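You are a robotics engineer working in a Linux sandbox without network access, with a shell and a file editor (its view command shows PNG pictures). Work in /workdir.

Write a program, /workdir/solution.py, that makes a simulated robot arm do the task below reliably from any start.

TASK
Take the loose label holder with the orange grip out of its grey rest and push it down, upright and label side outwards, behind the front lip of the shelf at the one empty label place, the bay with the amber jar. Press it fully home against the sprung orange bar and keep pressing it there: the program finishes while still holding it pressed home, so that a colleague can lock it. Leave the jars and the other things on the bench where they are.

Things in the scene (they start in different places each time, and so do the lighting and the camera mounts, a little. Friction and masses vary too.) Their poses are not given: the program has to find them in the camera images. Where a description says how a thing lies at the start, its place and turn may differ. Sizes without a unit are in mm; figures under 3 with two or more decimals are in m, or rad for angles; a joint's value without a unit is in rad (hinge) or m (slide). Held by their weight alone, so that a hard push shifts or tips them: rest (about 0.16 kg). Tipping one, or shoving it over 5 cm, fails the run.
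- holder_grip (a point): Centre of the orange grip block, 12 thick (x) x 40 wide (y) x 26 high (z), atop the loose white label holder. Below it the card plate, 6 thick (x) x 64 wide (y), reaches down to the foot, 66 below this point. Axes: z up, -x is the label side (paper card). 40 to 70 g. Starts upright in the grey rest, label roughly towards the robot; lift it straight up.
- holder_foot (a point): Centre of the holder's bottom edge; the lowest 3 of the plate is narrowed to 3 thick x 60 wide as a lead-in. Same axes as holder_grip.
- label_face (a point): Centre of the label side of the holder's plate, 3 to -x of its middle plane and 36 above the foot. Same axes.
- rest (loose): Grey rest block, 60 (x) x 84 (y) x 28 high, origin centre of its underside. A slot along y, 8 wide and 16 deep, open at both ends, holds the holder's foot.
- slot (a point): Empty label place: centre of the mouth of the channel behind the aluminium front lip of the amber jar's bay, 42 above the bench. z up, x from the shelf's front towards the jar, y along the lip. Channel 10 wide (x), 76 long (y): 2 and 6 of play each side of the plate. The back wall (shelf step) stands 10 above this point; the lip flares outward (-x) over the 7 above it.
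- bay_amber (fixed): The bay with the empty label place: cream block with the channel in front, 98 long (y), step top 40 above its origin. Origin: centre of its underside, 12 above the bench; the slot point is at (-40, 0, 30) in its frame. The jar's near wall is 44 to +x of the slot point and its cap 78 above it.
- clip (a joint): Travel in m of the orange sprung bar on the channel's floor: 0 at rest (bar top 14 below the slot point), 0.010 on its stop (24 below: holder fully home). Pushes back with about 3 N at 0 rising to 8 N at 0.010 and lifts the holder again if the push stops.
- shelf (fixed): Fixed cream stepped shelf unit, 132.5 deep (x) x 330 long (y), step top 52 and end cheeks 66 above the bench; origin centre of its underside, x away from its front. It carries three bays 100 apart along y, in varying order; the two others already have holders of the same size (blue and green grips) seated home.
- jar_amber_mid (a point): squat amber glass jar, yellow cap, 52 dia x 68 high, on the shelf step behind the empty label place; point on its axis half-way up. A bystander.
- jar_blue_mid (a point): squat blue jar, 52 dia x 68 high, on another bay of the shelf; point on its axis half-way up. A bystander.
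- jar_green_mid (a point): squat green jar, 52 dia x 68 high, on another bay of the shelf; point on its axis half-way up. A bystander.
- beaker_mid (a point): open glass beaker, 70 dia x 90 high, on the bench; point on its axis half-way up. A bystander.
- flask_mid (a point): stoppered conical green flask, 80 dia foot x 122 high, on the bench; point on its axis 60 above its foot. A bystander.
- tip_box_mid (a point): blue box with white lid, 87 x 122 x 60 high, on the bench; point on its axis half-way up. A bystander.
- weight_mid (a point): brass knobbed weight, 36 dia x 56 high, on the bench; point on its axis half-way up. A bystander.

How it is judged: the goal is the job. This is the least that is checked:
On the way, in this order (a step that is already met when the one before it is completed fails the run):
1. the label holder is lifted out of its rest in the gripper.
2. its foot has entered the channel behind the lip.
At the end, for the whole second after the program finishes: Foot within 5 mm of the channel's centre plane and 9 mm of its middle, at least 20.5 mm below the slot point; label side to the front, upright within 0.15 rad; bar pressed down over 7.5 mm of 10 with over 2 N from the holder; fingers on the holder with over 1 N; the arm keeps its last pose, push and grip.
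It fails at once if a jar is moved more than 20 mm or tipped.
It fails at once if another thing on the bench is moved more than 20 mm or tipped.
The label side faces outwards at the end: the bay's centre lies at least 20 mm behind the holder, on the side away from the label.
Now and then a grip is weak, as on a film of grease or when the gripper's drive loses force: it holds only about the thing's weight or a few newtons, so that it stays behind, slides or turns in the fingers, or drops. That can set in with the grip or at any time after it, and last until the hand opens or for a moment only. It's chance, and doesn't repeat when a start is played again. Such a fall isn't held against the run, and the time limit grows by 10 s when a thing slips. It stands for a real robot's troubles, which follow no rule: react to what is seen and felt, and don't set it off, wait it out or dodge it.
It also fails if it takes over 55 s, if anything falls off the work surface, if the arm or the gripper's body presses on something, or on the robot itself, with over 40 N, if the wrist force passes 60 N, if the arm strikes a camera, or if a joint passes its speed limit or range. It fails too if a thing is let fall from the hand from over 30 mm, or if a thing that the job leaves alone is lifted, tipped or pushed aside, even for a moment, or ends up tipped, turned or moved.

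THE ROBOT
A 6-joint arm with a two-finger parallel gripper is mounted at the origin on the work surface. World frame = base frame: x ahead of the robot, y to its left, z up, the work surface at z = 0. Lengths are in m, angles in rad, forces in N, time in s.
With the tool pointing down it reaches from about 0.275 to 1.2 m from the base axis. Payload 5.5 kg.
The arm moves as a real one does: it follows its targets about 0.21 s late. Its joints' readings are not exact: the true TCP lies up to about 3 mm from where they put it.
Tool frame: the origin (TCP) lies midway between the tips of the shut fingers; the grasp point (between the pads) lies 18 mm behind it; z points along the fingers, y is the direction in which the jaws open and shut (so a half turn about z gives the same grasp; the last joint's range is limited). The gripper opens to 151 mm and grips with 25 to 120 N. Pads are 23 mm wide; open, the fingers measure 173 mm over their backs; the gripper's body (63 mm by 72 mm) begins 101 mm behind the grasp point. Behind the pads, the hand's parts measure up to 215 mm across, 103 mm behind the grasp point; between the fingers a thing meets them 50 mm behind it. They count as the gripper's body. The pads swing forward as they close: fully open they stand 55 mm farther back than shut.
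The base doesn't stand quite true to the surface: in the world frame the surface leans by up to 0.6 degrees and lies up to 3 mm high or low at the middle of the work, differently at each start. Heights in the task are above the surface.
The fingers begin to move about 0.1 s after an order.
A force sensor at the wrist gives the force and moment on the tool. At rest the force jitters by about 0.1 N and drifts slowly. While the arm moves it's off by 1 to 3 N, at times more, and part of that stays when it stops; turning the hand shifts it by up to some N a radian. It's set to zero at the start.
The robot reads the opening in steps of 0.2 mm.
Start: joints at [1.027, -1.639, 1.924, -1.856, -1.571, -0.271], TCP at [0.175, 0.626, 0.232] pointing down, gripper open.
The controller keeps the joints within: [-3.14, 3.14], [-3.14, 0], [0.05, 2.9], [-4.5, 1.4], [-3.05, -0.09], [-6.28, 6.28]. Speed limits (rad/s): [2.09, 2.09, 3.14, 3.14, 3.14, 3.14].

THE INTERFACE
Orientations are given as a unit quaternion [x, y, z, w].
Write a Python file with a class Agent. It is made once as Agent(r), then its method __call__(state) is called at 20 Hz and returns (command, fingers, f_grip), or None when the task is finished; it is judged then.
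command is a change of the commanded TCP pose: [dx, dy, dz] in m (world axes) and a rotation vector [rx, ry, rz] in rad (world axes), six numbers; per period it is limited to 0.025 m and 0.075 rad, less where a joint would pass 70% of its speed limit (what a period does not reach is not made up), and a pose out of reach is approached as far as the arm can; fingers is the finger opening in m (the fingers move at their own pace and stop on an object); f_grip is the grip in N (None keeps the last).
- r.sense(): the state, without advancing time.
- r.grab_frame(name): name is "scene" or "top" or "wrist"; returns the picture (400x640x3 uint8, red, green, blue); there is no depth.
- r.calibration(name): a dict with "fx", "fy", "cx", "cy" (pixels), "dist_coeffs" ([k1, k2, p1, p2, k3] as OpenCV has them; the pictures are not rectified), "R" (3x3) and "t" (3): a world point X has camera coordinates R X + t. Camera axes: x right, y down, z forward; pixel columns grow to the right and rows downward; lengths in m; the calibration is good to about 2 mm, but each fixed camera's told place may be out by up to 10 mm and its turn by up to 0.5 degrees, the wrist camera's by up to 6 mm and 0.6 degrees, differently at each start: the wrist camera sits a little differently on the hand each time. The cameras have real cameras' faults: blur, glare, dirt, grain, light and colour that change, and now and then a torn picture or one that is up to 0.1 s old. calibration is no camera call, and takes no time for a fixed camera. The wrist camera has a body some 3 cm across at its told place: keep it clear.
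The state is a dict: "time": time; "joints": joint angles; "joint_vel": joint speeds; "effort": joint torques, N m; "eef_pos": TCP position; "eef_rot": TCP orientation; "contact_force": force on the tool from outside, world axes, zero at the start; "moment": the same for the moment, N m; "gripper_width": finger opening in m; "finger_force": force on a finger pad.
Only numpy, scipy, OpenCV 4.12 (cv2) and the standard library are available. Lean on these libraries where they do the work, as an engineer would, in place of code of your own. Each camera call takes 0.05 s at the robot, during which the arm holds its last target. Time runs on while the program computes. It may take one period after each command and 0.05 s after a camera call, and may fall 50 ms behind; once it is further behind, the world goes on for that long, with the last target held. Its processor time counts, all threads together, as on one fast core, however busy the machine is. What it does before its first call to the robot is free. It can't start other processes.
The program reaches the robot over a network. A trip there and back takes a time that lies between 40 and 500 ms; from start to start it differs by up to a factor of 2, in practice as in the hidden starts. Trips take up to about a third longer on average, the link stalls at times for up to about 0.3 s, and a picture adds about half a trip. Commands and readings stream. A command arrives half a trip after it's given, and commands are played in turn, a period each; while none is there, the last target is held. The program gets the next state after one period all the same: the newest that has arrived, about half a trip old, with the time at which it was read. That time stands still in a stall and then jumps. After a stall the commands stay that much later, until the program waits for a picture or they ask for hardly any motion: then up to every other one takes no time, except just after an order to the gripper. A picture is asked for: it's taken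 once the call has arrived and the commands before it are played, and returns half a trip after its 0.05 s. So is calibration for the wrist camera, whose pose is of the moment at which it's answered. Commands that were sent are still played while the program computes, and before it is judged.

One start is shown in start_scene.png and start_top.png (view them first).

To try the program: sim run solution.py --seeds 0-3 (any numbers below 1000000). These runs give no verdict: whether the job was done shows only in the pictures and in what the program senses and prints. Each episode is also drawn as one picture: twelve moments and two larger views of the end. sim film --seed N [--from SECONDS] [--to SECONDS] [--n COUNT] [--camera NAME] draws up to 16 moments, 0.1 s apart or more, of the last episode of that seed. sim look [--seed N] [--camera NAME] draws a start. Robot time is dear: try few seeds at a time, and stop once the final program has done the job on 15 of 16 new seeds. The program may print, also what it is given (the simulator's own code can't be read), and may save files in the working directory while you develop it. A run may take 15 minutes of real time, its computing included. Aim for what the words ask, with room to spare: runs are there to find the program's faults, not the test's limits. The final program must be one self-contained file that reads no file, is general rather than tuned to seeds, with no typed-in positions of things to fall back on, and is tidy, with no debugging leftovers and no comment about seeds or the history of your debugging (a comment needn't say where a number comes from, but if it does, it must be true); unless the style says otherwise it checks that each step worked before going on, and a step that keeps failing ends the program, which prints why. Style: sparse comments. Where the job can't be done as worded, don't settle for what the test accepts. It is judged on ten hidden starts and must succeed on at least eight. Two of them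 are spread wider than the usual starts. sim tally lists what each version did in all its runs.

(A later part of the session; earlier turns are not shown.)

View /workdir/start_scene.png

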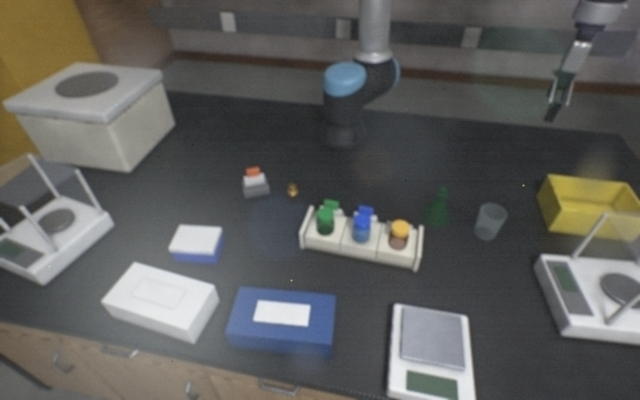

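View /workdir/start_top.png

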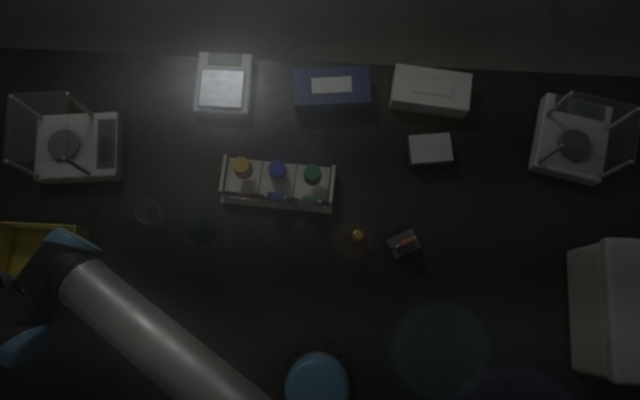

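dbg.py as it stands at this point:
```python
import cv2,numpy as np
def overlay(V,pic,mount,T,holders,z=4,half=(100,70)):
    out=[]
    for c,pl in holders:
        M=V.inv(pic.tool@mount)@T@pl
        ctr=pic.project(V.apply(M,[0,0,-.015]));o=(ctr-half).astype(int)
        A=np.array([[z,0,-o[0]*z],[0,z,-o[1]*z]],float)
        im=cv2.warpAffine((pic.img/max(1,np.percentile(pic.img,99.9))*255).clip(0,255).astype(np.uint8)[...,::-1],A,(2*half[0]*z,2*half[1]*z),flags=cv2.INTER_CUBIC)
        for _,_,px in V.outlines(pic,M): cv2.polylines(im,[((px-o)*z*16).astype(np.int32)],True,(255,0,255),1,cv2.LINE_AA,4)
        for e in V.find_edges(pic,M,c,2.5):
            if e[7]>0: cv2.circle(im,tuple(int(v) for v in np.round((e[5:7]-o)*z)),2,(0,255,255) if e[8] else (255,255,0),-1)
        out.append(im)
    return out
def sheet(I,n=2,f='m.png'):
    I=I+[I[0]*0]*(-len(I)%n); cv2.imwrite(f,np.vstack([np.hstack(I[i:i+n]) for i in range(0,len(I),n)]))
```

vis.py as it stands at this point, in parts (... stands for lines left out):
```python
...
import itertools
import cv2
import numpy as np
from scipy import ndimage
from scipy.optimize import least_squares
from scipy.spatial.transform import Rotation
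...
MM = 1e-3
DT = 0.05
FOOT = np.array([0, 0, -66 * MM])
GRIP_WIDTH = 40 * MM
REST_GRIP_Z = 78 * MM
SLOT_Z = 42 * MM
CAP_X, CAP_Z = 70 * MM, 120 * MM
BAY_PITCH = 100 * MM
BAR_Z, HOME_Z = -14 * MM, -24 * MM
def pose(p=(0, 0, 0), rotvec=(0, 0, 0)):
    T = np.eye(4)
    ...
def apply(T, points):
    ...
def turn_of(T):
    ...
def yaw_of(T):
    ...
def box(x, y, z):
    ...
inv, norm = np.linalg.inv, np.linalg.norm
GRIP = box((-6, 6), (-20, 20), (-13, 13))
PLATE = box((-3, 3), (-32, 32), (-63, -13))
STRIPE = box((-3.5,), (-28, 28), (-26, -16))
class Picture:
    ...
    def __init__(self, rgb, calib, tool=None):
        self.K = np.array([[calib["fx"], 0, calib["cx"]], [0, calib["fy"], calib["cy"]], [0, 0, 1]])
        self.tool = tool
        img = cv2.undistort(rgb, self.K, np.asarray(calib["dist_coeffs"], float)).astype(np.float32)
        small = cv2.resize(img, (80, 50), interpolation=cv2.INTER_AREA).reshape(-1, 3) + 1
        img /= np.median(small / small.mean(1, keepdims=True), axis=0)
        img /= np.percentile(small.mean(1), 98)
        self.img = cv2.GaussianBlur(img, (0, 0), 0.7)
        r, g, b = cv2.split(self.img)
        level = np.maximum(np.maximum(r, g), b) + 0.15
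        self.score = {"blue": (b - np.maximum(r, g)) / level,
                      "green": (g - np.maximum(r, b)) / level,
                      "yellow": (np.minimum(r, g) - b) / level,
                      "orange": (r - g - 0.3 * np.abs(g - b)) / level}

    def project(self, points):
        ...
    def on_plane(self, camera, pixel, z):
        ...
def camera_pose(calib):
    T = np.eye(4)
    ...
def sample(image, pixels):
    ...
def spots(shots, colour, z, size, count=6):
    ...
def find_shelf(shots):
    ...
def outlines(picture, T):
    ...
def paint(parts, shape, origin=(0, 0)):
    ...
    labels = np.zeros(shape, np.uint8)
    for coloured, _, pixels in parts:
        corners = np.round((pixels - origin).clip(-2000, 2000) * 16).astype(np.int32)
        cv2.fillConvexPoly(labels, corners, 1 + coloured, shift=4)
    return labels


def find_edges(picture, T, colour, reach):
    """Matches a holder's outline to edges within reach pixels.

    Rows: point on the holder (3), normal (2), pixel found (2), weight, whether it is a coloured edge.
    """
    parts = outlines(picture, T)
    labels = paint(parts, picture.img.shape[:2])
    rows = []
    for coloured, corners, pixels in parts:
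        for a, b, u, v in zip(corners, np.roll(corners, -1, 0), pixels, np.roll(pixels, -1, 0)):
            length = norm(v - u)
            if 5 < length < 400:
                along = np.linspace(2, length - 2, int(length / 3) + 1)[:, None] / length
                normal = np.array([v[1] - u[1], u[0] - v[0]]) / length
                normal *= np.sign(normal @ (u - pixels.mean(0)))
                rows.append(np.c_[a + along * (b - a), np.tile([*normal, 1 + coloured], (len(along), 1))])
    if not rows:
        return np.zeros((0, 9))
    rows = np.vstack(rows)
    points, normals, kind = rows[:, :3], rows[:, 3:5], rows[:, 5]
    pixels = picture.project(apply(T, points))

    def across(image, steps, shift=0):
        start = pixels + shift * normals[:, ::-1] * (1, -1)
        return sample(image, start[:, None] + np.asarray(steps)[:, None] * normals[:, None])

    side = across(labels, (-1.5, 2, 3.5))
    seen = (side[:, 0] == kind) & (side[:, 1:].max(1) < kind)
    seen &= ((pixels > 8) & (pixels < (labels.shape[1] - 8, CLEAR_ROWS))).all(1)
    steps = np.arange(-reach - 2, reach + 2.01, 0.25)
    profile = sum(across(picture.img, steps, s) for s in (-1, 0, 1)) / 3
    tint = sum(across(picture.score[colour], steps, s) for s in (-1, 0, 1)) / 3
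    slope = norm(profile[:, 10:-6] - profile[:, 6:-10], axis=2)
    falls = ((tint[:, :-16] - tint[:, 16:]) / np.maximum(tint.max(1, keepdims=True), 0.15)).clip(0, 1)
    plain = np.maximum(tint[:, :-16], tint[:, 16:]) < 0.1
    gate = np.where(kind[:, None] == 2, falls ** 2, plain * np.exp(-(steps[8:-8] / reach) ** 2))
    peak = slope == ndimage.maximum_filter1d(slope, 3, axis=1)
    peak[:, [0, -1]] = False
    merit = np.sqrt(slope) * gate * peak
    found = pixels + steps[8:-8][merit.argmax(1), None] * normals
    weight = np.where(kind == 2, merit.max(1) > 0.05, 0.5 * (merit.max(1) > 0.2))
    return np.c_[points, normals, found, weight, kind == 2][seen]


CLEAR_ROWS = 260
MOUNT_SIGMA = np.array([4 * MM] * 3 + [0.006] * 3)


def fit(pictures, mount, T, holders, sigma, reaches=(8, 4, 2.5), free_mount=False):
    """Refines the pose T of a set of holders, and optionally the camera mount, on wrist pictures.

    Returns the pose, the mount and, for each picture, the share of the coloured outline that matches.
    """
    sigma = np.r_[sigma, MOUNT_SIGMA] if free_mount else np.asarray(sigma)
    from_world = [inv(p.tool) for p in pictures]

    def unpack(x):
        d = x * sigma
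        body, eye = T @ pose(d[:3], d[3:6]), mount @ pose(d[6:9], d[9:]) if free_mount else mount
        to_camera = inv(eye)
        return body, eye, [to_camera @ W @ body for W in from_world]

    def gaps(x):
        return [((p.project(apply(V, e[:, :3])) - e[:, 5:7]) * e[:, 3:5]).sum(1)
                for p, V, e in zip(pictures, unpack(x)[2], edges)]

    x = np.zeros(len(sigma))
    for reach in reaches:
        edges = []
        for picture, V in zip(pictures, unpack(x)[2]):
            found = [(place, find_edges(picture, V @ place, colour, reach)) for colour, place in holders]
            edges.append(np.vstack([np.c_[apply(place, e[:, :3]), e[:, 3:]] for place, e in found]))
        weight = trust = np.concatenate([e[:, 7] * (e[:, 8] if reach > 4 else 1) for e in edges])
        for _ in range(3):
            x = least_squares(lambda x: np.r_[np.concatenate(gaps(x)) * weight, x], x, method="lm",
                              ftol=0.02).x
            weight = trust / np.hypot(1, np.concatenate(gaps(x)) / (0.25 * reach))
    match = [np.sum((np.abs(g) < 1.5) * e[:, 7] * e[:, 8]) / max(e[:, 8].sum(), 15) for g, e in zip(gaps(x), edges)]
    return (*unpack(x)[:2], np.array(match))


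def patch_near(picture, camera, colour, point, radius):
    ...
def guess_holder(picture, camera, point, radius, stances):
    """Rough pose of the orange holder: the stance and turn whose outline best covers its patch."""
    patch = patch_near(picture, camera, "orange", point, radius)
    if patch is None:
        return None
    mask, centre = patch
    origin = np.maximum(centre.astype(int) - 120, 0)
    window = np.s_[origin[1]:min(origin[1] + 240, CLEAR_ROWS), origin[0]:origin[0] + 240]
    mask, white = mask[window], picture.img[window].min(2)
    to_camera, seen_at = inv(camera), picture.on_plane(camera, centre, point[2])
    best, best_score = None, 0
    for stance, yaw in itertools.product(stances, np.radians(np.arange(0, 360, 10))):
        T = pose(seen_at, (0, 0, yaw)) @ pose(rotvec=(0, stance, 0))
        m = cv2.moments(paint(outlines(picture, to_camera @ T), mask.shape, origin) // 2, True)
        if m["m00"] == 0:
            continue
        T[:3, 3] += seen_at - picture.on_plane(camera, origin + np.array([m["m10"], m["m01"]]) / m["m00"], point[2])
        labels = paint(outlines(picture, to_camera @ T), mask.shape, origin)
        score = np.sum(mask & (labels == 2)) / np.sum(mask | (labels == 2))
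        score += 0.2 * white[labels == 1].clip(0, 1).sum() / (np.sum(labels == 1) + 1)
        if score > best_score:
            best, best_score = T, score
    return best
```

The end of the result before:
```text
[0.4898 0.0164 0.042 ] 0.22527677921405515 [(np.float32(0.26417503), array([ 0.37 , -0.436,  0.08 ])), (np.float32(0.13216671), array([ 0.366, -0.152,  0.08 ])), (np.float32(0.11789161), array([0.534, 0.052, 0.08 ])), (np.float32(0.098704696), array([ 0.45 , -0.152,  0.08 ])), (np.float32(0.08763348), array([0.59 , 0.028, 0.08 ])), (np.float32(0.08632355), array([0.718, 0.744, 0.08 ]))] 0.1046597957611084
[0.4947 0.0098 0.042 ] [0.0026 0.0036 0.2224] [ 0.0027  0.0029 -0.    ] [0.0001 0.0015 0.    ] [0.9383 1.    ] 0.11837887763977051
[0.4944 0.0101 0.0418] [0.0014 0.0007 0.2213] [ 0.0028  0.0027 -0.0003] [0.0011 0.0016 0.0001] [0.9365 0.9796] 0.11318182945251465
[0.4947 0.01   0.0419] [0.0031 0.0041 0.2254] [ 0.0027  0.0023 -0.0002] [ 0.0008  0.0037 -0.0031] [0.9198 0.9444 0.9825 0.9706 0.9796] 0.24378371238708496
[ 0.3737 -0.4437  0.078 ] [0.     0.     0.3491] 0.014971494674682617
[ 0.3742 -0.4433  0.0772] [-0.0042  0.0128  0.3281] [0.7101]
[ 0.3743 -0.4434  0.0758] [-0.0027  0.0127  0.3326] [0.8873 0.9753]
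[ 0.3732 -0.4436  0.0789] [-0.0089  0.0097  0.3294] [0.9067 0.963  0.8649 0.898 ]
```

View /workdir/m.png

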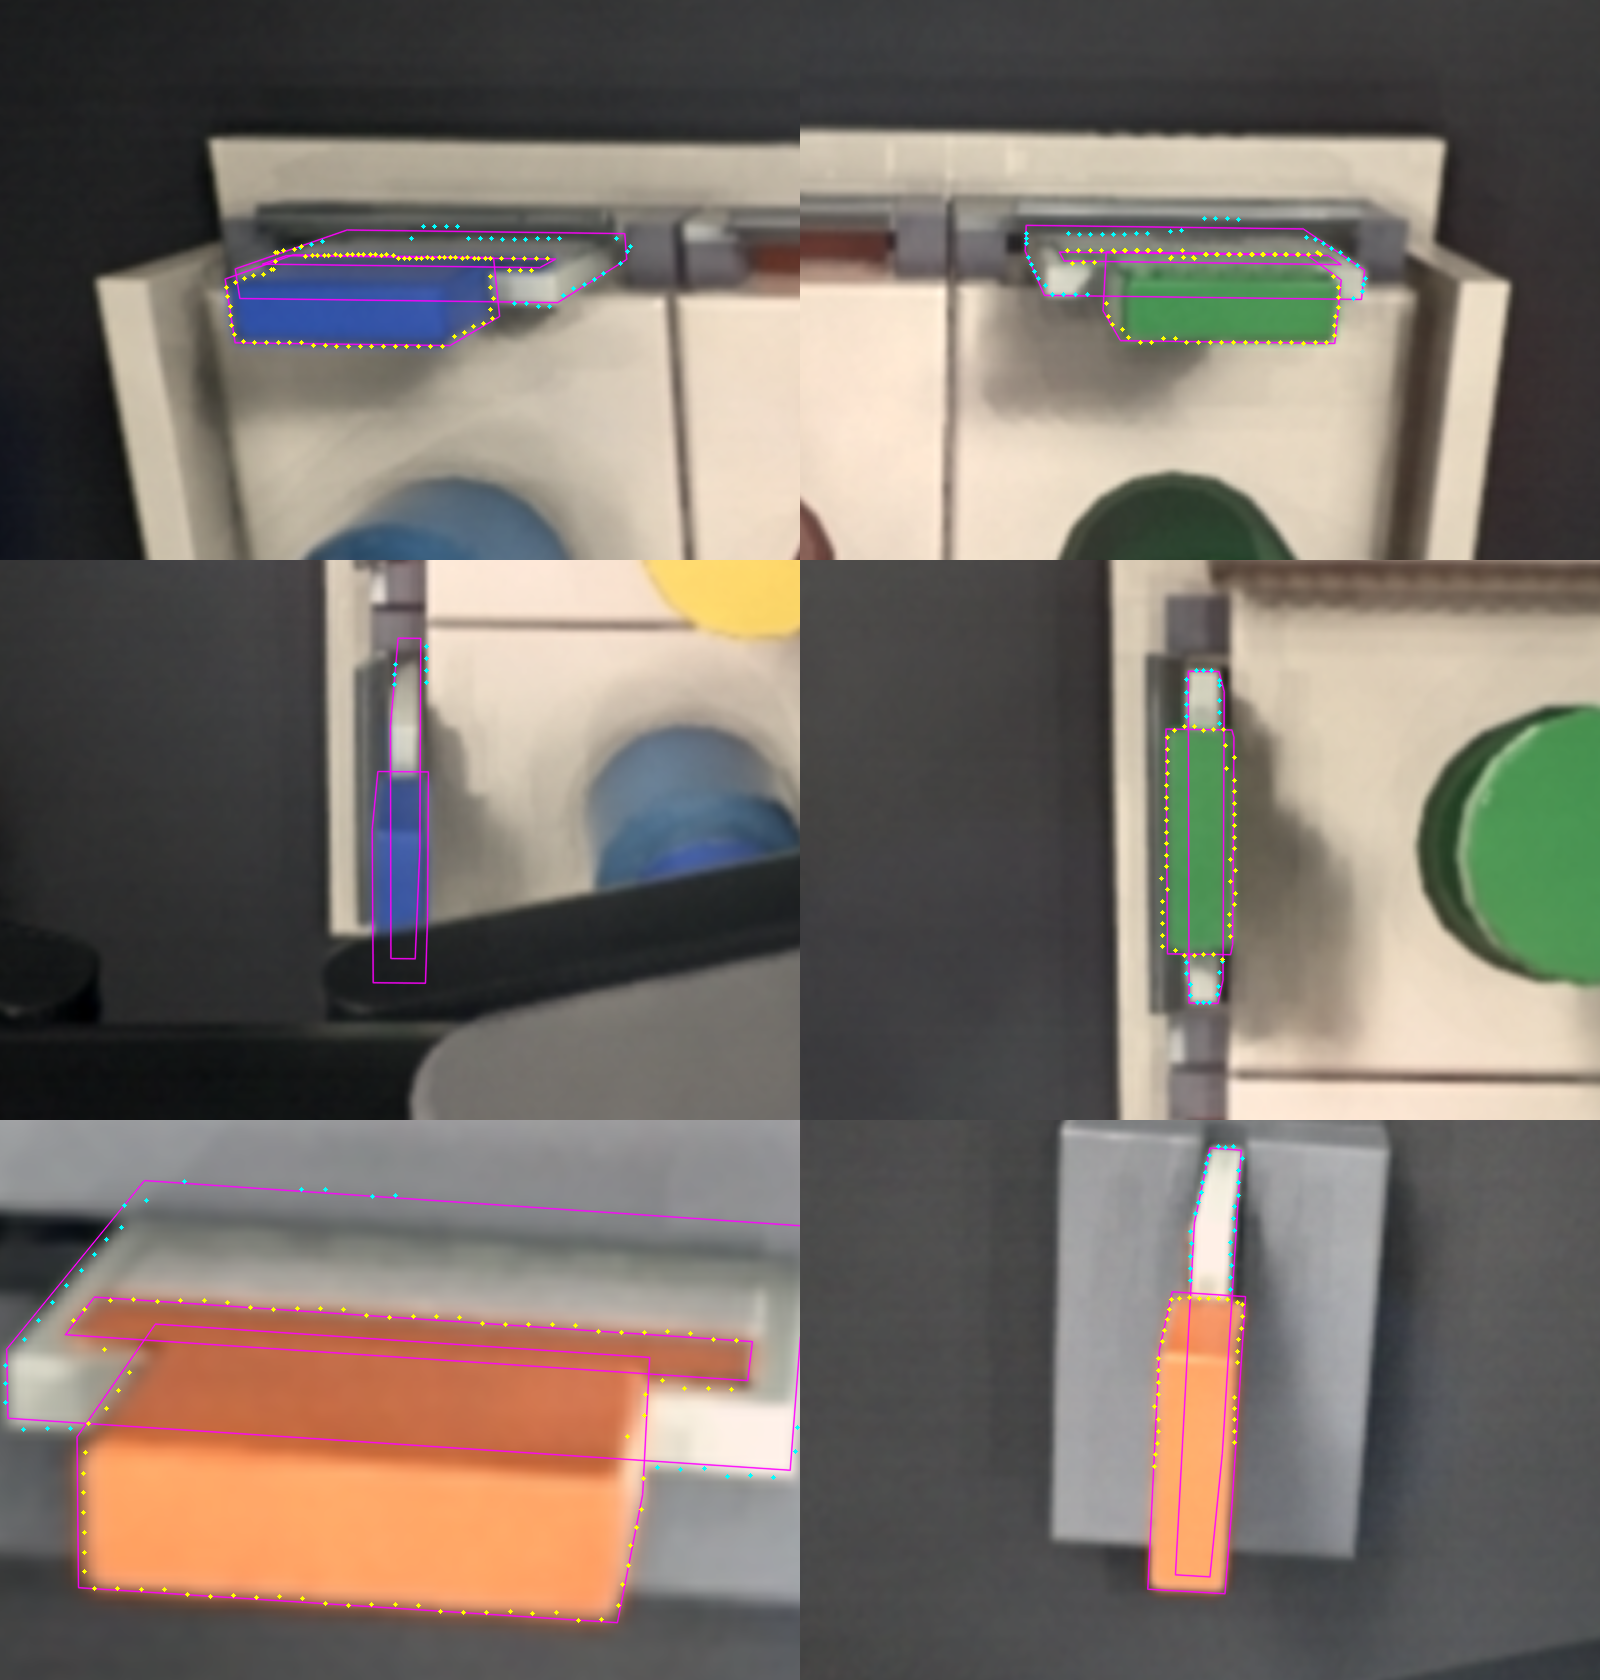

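```bash
cd /workdir; python3 - <<'E'
s=open('vis.py').read()
s=s.replace("def find_edges(picture, T, colour, reach):","def find_edges(picture, T, colour, reach, lowest=BURIED):")
s=s.replace("(side[:, 1:].max(1) < kind)","(side[:, 1:].max(1) < kind) & (points[:, 2] > lowest)")
s=s.replace("free_mount=False):","free_mount=False, lowest=BURIED):").replace("colour, reach)) for","colour, reach, lowest)) for")
s=s.replace("CLEAR_ROWS = 260\nMOUNT_SIGMA = np.array([4 * MM] * 3 + [0.006] * 3)\n\n\n","")
s=s.replace("-24 * MM\n","-24 * MM\nBURIED = -35 * MM  # below this a standing holder may be hidden\nCLEAR_ROWS = 260  # the hand fills the wrist picture below this row\nMOUNT_SIGMA = [4 * MM] * 3 + [0.006] * 3\n",1)
open('vis.py','w').write(s)
E
cat > mot.py <<'E'


# ---------------------------------------------------------------- motion

# The hand points down at a holder, jaws across the grip's width, camera on the label side.
HAND_DOWN = pose(rotvec=(0, np.pi, 0))
ORANGE = [("orange", np.eye(4))]
WIDE = 151 * MM
GRIP_FORCE = 60


class Arm:
    """Motion and sensing steps. The generators yield one command per period."""

    def __init__(self, r):
        self.r = r
        self.state = r.sense()
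        self.target = self.tool
        self.fingers = WIDE
        self.wrist = r.calibration("wrist")
        self.mount = inv(self.tool) @ camera_pose(self.wrist)

    @property
    def tool(self):
        return pose(self.state["eef_pos"], Rotation.from_quat(self.state["eef_rot"]).as_rotvec())

    @property
    def time(self):
        return self.state["time"]

    @property
    def force(self):
        return np.asarray(self.state["contact_force"])

    def step(self, T=None):
        T = self.target if T is None else T
        command = np.r_[T[:3, 3] - self.target[:3, 3], turn_of(T @ inv(self.target))]
        self.target = T
        yield command, self.fingers, GRIP_FORCE

    def wait(self, seconds):
        """Holds still and returns the mean wrist force."""
        end, forces = self.time + seconds, []
        while self.time < end:
            yield from self.step()
            forces.append(self.force)
        return np.mean(forces, 0)

    def glide(self, goal, speed=0.4, accel=1.2):
        start = self.target
        shift, turn = goal[:3, 3] - start[:3, 3], turn_of(inv(start) @ goal)
        seconds = max(1.5 * norm(shift) / speed, np.sqrt(6 * norm(shift) / accel),
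                      1.2 * norm(turn), np.sqrt(norm(turn)))
        for u in np.linspace(0, 1, int(seconds / DT) + 2)[1:]:
            u = u * u * (3 - 2 * u)
            yield from self.step(pose(u * shift) @ start @ pose(rotvec=u * turn))

    def settle(self):
        """Waits for the arm to reach its target. False if it stops short."""
        start = self.time
        while True:
            error = inv(self.tool) @ self.target
            if norm(error[:3, 3]) < 0.3 * MM and norm(turn_of(error)) < 0.0015:
                return True
            waited = self.time - start
            if waited > 2.5 or (waited > 1 and np.abs(self.state["joint_vel"]).max() < 0.01):
                return False
            yield from self.step()

    def move(self, goal, **pace):
        for _ in range(3):
            yield from self.glide(goal, **pace)
            if (yield from self.settle()):
                return
            self.target = self.tool

    def set_fingers(self, opening):
        self.fingers = opening
        yield from self.wait(0.4)
        for _ in range(15):
            before = self.state["gripper_width"]
            yield from self.wait(0.12)
            if abs(self.state["gripper_width"] - before) < 0.3 * MM:
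                return

    def snap(self):
        rgb = self.r.grab_frame("wrist")
        self.state = self.r.sense()
        return Picture(rgb, self.wrist, self.tool)

    def survey(self):
        calibs = {name: self.r.calibration(name) for name in ("top", "scene")}
        return [(Picture(self.r.grab_frame(name), c), camera_pose(c)) for name, c in calibs.items()]

    def viewpoint(self, point, yaw, lean, distance):
        """Hand pose that shows the point just above the middle of the wrist picture."""
        hand = pose(point, (0, 0, yaw)) @ pose(rotvec=(0, lean, 0)) @ HAND_DOWN
        return hand @ pose(-apply(self.mount, np.array([0, -0.17, 1]) * distance))
E
cat > log.py <<'E'


import pickle, time as _t
np.set_printoptions(precision=4,suppress=True,linewidth=170)
class Rec:
    def __init__(s,r):
        s.r=r; s.c={}; s.name='d/run_%d'%(_t.time()*1000%1e9); print('LOG',s.name); s.n=0
    def sense(s): return s.r.sense()
    def calibration(s,n):
        s.c[n]=s.r.calibration(n); s.c[n+'_state']=s.r.sense(); return s.c[n]
    def grab_frame(s,n):
        im=s.r.grab_frame(n)
        with open(s.name+'.pkl','ab') as f: pickle.dump((n,im,s.c[n],s.r.sense(),s.c[n+'_state']),f)
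        s.n+=1
        return im
E
cat > p2.py <<'E'
class Agent(Arm):
    def __init__(s,r):
        super().__init__(Rec(r)); s.g=s.run()
    def __call__(s,st):
        s.state=st
        return next(s.g,None)
    def run(s):
        shots=s.survey(); S,seated=find_shelf(shots); g=spots(shots,'orange',.078,.025)[0][1]
        mid=apply(S,np.mean([p[:3,3] for _,p in seated],0));P=[]
        for dy,lean,d in((-1.2,0,.38),(0,-.2,.3),(.5,.25,.3)):
            yield from s.move(s.viewpoint(mid,yaw_of(S)+dy,lean,d));P.append(s.snap());print(s.time,s.tool[:3,3],s.state['joints'])
        m0=s.mount;S,s.mount,q=fit(P,m0,S,seated,[.02,.02,.003,.007,.007,.1],(25,12,6,3,2.5),True)
        print('shelf',S[:3,3],turn_of(S),s.mount[:3,3]-m0[:3,3],turn_of(inv(m0)@s.mount),q)
        yield from s.move(s.viewpoint(g,0,-.3,.26));P=[s.snap()];print(s.time,s.tool[:3,3],s.state['joints'])
        H=guess_holder(P[0],s.tool@s.mount,g,.05,[0]);sg=[.01,.01,.004,.02,.02,.2]
        H,_,q=fit(P,s.mount,H,ORANGE,sg);print(H[:3,3],turn_of(H),q)
        H=pose(H[:3,3],(0,0,yaw_of(H)));s.fingers=.09
        yield from s.move(H@pose((0,0,.01))@HAND_DOWN);P.append(s.snap())
        H,_,q=fit(P,s.mount,H,ORANGE,sg);print(H[:3,3],turn_of(H),q);H1=H
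        H=pose(H[:3,3],(0,0,yaw_of(H)))
        yield from s.move(H@pose((0,0,.01))@HAND_DOWN)
        yield from s.set_fingers(.046)
        yield from s.move(H@pose((0,0,-.009))@HAND_DOWN);f0=yield from s.wait(.2)
        for i in range(150):
            yield from s.step(pose((0,0,-.0001))@s.target)
            if (s.force-f0)[2]>1: print('touch',(s.tool[2,3]-H[2,3])*1e3,(s.target[2,3]-H[2,3])*1e3,s.force-f0,s.state['gripper_width'])
            if (s.force-f0)[2]>4: break
        yield from s.move(pose((0,0,.003))@s.tool)
        yield from s.set_fingers(0.0);print(s.state['gripper_width'],s.state['finger_force'],s.force-f0)
        G=inv(s.tool)@H1
        def inhand(G,low=-1):
            p=s.snap();T,_,q=fit([p],s.mount,s.tool@G,ORANGE,[.003,.001,.003,.01,.1,.01],lowest=low);G=inv(s.tool)@T
            print('hand',s.time,G[:3,3],turn_of(HAND_DOWN@G),apply(G,FOOT),q,s.state['finger_force']);return G
        inhand(G,BURIED)
        yield from s.move(pose((0,0,.03))@s.target);inhand(G)
        yield from s.move(pose((0,0,.095))@s.target);G=inhand(G)
        yield from s.move(S@pose((0,0,.066+.095))@inv(G));inhand(G)
        yield from s.move(S@pose((0.008,0,.066+.022))@inv(G));inhand(G)
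        yield from s.move(S@pose((-0.001,0,.066+.016))@inv(G));inhand(G)
        f0=yield from s.wait(.2)
        for i in range(300):
            z=apply(inv(S)@s.target@G,FOOT)[2]
            yield from s.step(pose((0,0,-.0007 if z>-.018 else -.00012))@s.target)
            print('%.2f %.2f'%(s.time,z*1e3),apply(inv(S)@s.tool@G,FOOT)*1e3,s.force-f0)
            if (s.force-f0)[2]>14: break
        for i in range(4):
            f=yield from s.wait(.3);print(f-f0,apply(inv(S)@s.tool@G,FOOT)*1e3)
        inhand(G,BURIED)
E
cat vis.py mot.py log.py p2.py > probe2.py; sim run probe2.py --seeds 2
```

```text
seed 2: ran (31.7 s, 0.28 s of it while the program computed)
  peaks (forces smoothed over 0.04 s; joint_speed as a share of its limit): {'wrist_N': 21.67, 'joint_speed': 0.5}
  printed:
    LOG d/run_188273355
    3.9167 [ 0.4949 -0.0603  0.2431] [-0.4777 -1.9247  2.1242 -1.7703 -1.5708 -2.2139]
    6.0667 [ 0.5247 -0.0508  0.1689] [-0.4758 -1.9659  2.3407 -2.1384 -1.5177 -3.4065]
    7.6333 [ 0.5653 -0.0292  0.1507] [-0.2677 -1.5759  1.9917 -1.774  -1.703  -3.6896]
    shelf [0.5293 0.1102 0.0427] [ 0.0006  0.0016 -0.2143] [ 0.0057 -0.0004 -0.0043] [-0.0019 -0.0102 -0.002 ] [0.9375 0.6797 0.6373]
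    10.05 [ 0.4116 -0.4007  0.1255] [-1.2966 -1.8241  2.3307 -2.161  -1.2824 -4.4261]
    [ 0.3607 -0.3946  0.0742] [ 0.0009  0.001  -2.6141] [0.2031]
    [ 0.3638 -0.3964  0.0687] [ 0.0158 -0.0017 -2.6942] [0.2063 0.1039]
    touch -9.993547174911438 -10.60000000000004 [-0.2018  0.436   1.5715] 0.045936
    touch -10.047452445626652 -10.700000000000042 [-0.3382  0.9491  2.921 ] 0.045936
    touch -10.10389317880727 -10.800000000000045 [-0.4777  1.5567  4.0799] 0.045936
    0.038015999999999994 60.187804664019495 [-0.6338  1.2786  8.8286]
    hand 18.6167 [ 0.0031 -0.0012 -0.0149] [ 0.0029 -0.0064 -0.0035] [ 0.0026 -0.001   0.0511] [0.3034] 60.187323689460754
    hand 19.725 [ 0.0031 -0.0013 -0.0152] [-0.0003 -0.0103 -0.0038] [ 0.0024 -0.0013  0.0508] [0.3258] 61.19765220908448
    hand 21.1333 [ 0.0028 -0.0012 -0.0141] [-0.0005 -0.0114 -0.0033] [ 0.0021 -0.0013  0.0519] [0.2907] 61.20115335099399
    hand 24.7667 [ 0.0034 -0.0014 -0.013 ] [ 0.0014  0.0245 -0.0114] [ 0.005  -0.0013  0.053 ] [0.5747] 65.1347148930654
    hand 26.2167 [ 0.0056 -0.0014 -0.0124] [ 0.0085 -0.0722 -0.0184] [ 0.0008 -0.0009  0.0534] [0.6022] 65.11992733343504
    hand 27.075 [ 0.0058 -0.0014 -0.0124] [ 0.0085 -0.0792 -0.024 ] [ 0.0006 -0.0009  0.0534] [0.7526] 65.11916095856577
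    27.38 16.00 [-1.0524  0.0022 15.9554] [-0.0767 -0.0482 -0.0023]
    27.43 15.30 [-1.0486 -0.0009 15.9548] [-0.0192  0.006  -0.0413]
    27.48 14.60 [-1.0523  0.001  15.9468] [-0.0005  0.04    0.0306]
    27.52 13.90 [-1.0332  0.0067 15.8653] [-0.0195 -0.0685  0.1488]
    27.57 13.20 [-1.0153 -0.0016 15.6038] [ 0.0548 -0.188   0.0045]
    27.62 12.50 [-1.0085  0.0034 15.1979] [ 0.0089 -0.0846 -0.0334]
    27.68 11.80 [-1.0252 -0.0029 14.6686] [ 0.1688 -0.0227  0.054 ]
    27.72 11.10 [-1.0282 -0.001  14.1842] [0.0811 0.3954 0.1981]
    27.77 10.40 [-1.0393  0.0001 13.4424] [ 0.0751  0.1276 -0.0374]
    27.82 9.70 [-1.0378 -0.0065 12.7875] [-0.2086  0.0581 -0.1227]
    27.88 9.00 [-1.0333 -0.0028 12.1117] [-0.1461 -0.0474 -0.0467]
    27.93 8.30 [-1.0379 -0.0049 11.4256] [-0.0266  0.2202 -0.2286]
    27.98 7.60 [-1.0372 -0.0044 10.7361] [0.1258 0.2617 0.0144]
    28.02 6.90 [-1.0355 -0.0036 10.0429] [ 0.1008  0.1606 -0.0595]
    28.07 6.20 [-1.0341 -0.0017  9.3406] [0.0627 0.2384 0.0257]
    28.12 5.50 [-1.0386 -0.0034  8.6415] [-0.0362  0.1739 -0.0808]
    28.18 4.80 [-1.0341 -0.0091  7.9458] [ 0.1139  0.1581 -0.2111]
    28.23 4.10 [-1.0387  0.0007  7.2464] [0.318  0.012  0.2091]
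    28.27 3.40 [-1.0345 -0.0024  6.5465] [-0.0283 -0.0791  0.1636]
    28.32 2.70 [-1.0345 -0.0083  5.8473] [-0.0751 -0.1358  0.2708]
    28.36 2.00 [-1.0039 -0.0051  5.3968] [ 0.4373 -0.0064  0.6401]
    28.36 1.30 [-1.0039 -0.0051  5.3968] [ 0.4373 -0.0064  0.6401]
    28.48 0.60 [-0.6859  0.004   3.9642] [ 2.0669 -0.0775  1.7675]
    28.52 -0.10 [-0.5359  0.0073  3.363 ] [ 2.4258 -0.2315  2.3063]
    28.57 -0.80 [-0.3223  0.0326  2.912 ] [1.9756 0.1155 8.1049]
    28.62 -1.50 [0.0253 0.0663 2.6349] [ 1.4605  0.4155 11.8187]
    28.68 -2.20 [0.3237 0.0857 2.3005] [2.4352 0.038  3.522 ]
    28.72 -2.90 [-0.0409  0.0501  1.4592] [ 3.7792 -0.605   3.2389]
    28.77 -3.60 [0.0582 0.0408 0.6745] [ 4.4055 -0.4798  4.4781]
    28.82 -4.30 [0.2051 0.0495 0.0856] [ 4.6263 -0.0758  6.9038]
    28.88 -5.00 [ 0.5621  0.0965 -0.3161] [ 4.1346  0.4455 13.9828]
    28.93 -5.70 [ 1.0076  0.1436 -0.6104] [ 3.0857  0.9522 19.7072]
    [ 5.6367 -0.591   4.7619] [ 0.3361  0.0658 -4.995 ]
    [ 6.8188 -0.7658  1.5131] [ 0.3912  0.0703 -5.5943]
    [ 6.6707 -0.7656  1.6295] [ 0.4025  0.0741 -5.6024]
    [ 6.6738 -0.7667  1.6674] [ 0.393   0.0745 -5.6131]
    hand 30.3667 [ 0.0055 -0.0014 -0.0121] [ 0.0067 -0.0926 -0.026 ] [-0.0006 -0.001   0.0537] [0.802] 65.16300082323141
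seed 2 drawn, picture: /workdir/pics/film_3_2.png
1 run
```

```bash
cd /workdir; cat >> dbg.py <<'E'
import pickle
def load(name):
    L=[]
    with open(name if name.endswith('pkl') else name+'.pkl','rb') as f:
        while True:
            try: L.append(pickle.load(f))
            except EOFError: return L
def raw(name,idx=None,n=3):
    L=load(name); sheet([np.ascontiguousarray(L[i][1][...,::-1]) for i in (idx or range(len(L)))],n)
def pics(V,name):
    out=[];m=None
    tp=lambda s:V.pose(s['eef_pos'],V.Rotation.from_quat(s['eef_rot']).as_rotvec())
    for n,im,c,s,s0 in load(name):
        if n=='wrist': out.append(V.Picture(im,c,tp(s))); m=V.inv(tp(s0))@V.camera_pose(c)
        else: out.append((V.Picture(im,c),V.camera_pose(c)))
    return out,m
E
python3 -c "
from dbg import *;raw('d/run_188273355')"
```

View /workdir/m.png

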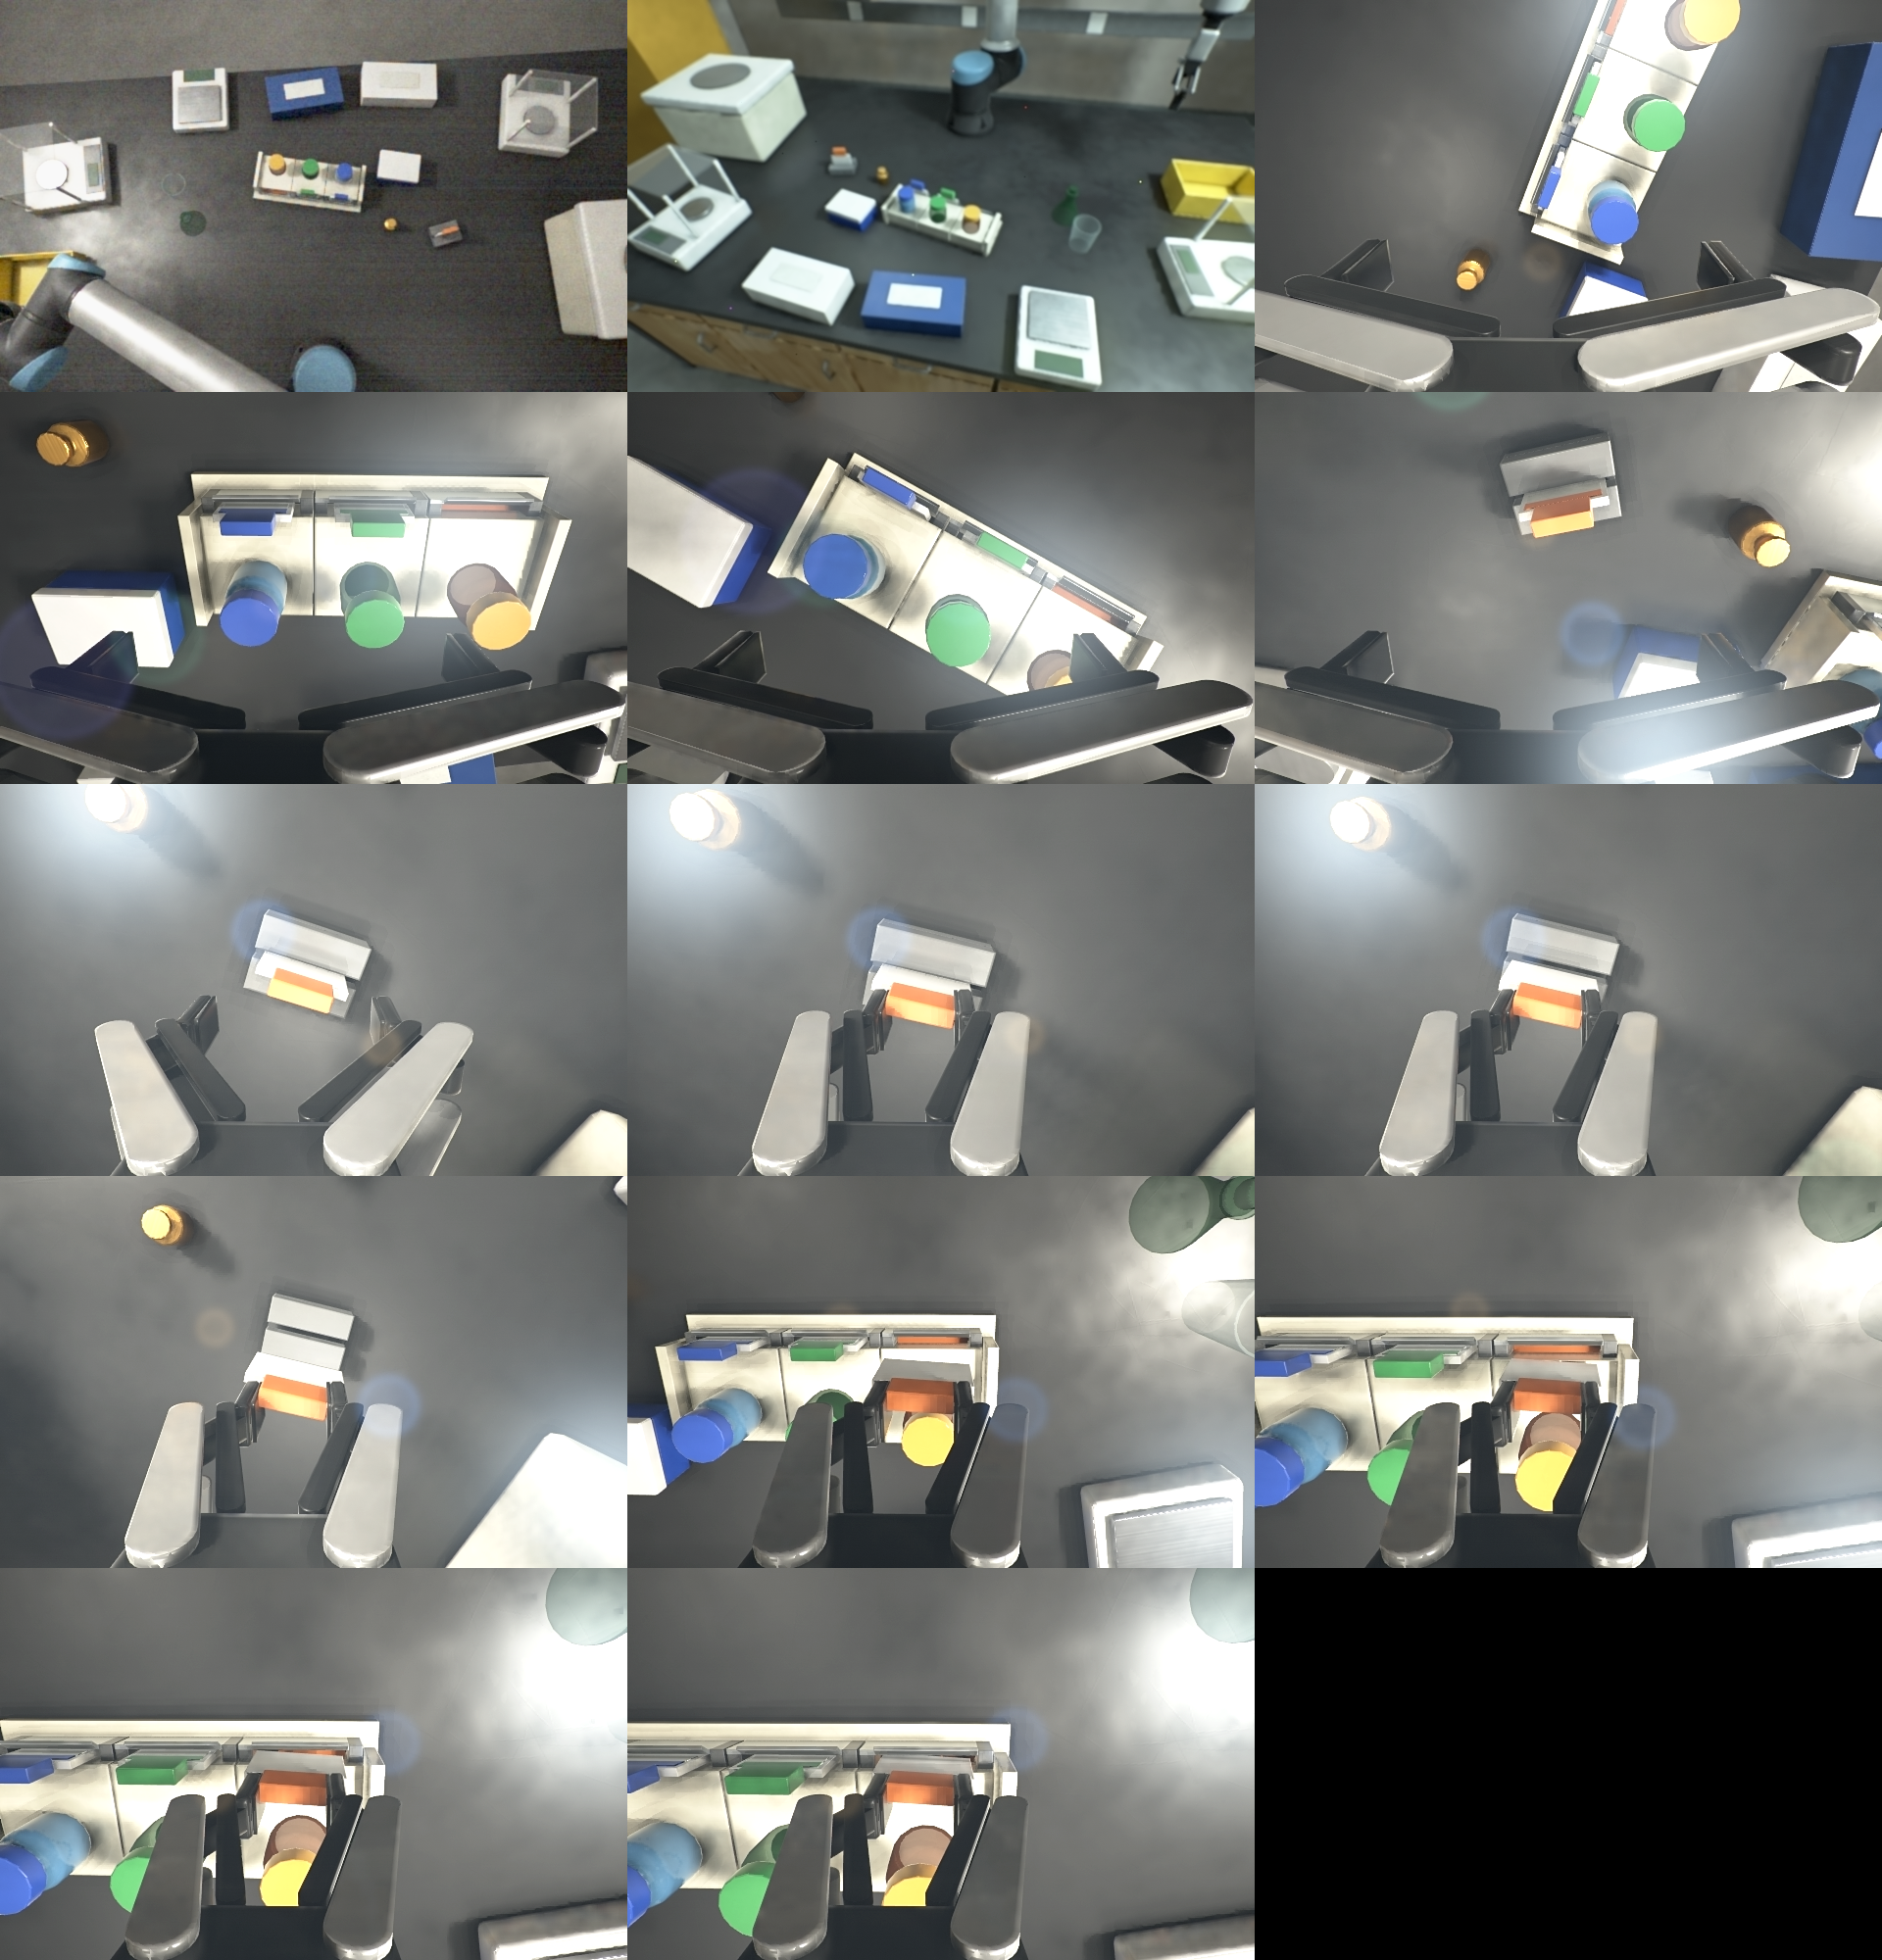

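```bash
cd /workdir; python3 - <<'E'
s=open('vis.py').read()
s=s.replace('''"orange": (r - g - 0.3 * np.abs(g - b)) / level}''','''"orange": (r - g - 0.3 * np.abs(g - b)) / level,
                      "warm": (r - b) / level}  # orange burns out to yellow in bright light''')
s=s.replace('patch_near(picture, camera, "orange"','patch_near(picture, camera, "warm"')
open('vis.py','w').write(s)
s=open('mot.py').read().replace('[("orange", np','[("warm", np');open('mot.py','w').write(s)
E
cat > t2.py <<'E'
import vis as V
from vis import *
from dbg import *
np.set_printoptions(precision=4,suppress=True,linewidth=150)
P,m0=pics(V,'d/run_188273355');S,seated=find_shelf(P[:2]);print(S[:3,3],yaw_of(S))
S1,m,q=fit(P[2:5],m0,S,seated,[.02,.02,.003,.007,.007,.1],(25,12,6,3,2.5),True)
g=spots(P[:2],'orange',.078,.025);print(g);g=g[0][1]
H=guess_holder(P[5],P[5].tool@m,g,.05,[0]);print(H[:3,3],turn_of(H))
O=[('warm',np.eye(4))]
H1,_,q=fit([P[5]],m,H,O,[.01,.01,.004,.02,.02,.2]);print(H1[:3,3],turn_of(H1),q)
sheet(sum([overlay(V,P[i],m,S1,seated,6,(60,40)) for i in (2,3,4)],[])+overlay(V,P[5],m,H1,O,6,(60,40)))
E
python3 t2.py
```

View /workdir/m.png

```text
[0.5365 0.1162 0.042 ] -0.20539538918976732
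[(np.float32(0.27092114), array([ 0.374, -0.388,  0.078])), (np.float32(0.15745461), array([0.598, 0.096, 0.078])), (np.float32(0.14640233), array([0.53 , 0.1  , 0.078])), (np.float32(0.12810022), array([ 0.998, -0.476,  0.078])), (np.float32(0.12070369), array([ 0.998, -0.536,  0.078])), (np.float32(0.11991253), array([ 0.43 , -0.216,  0.078]))]
[ 0.3669 -0.3945  0.078 ] [0.     0.     0.1745]
[ 0.3675 -0.3944  0.076 ] [-0.0028  0.0045  0.2029] [0.875]
```

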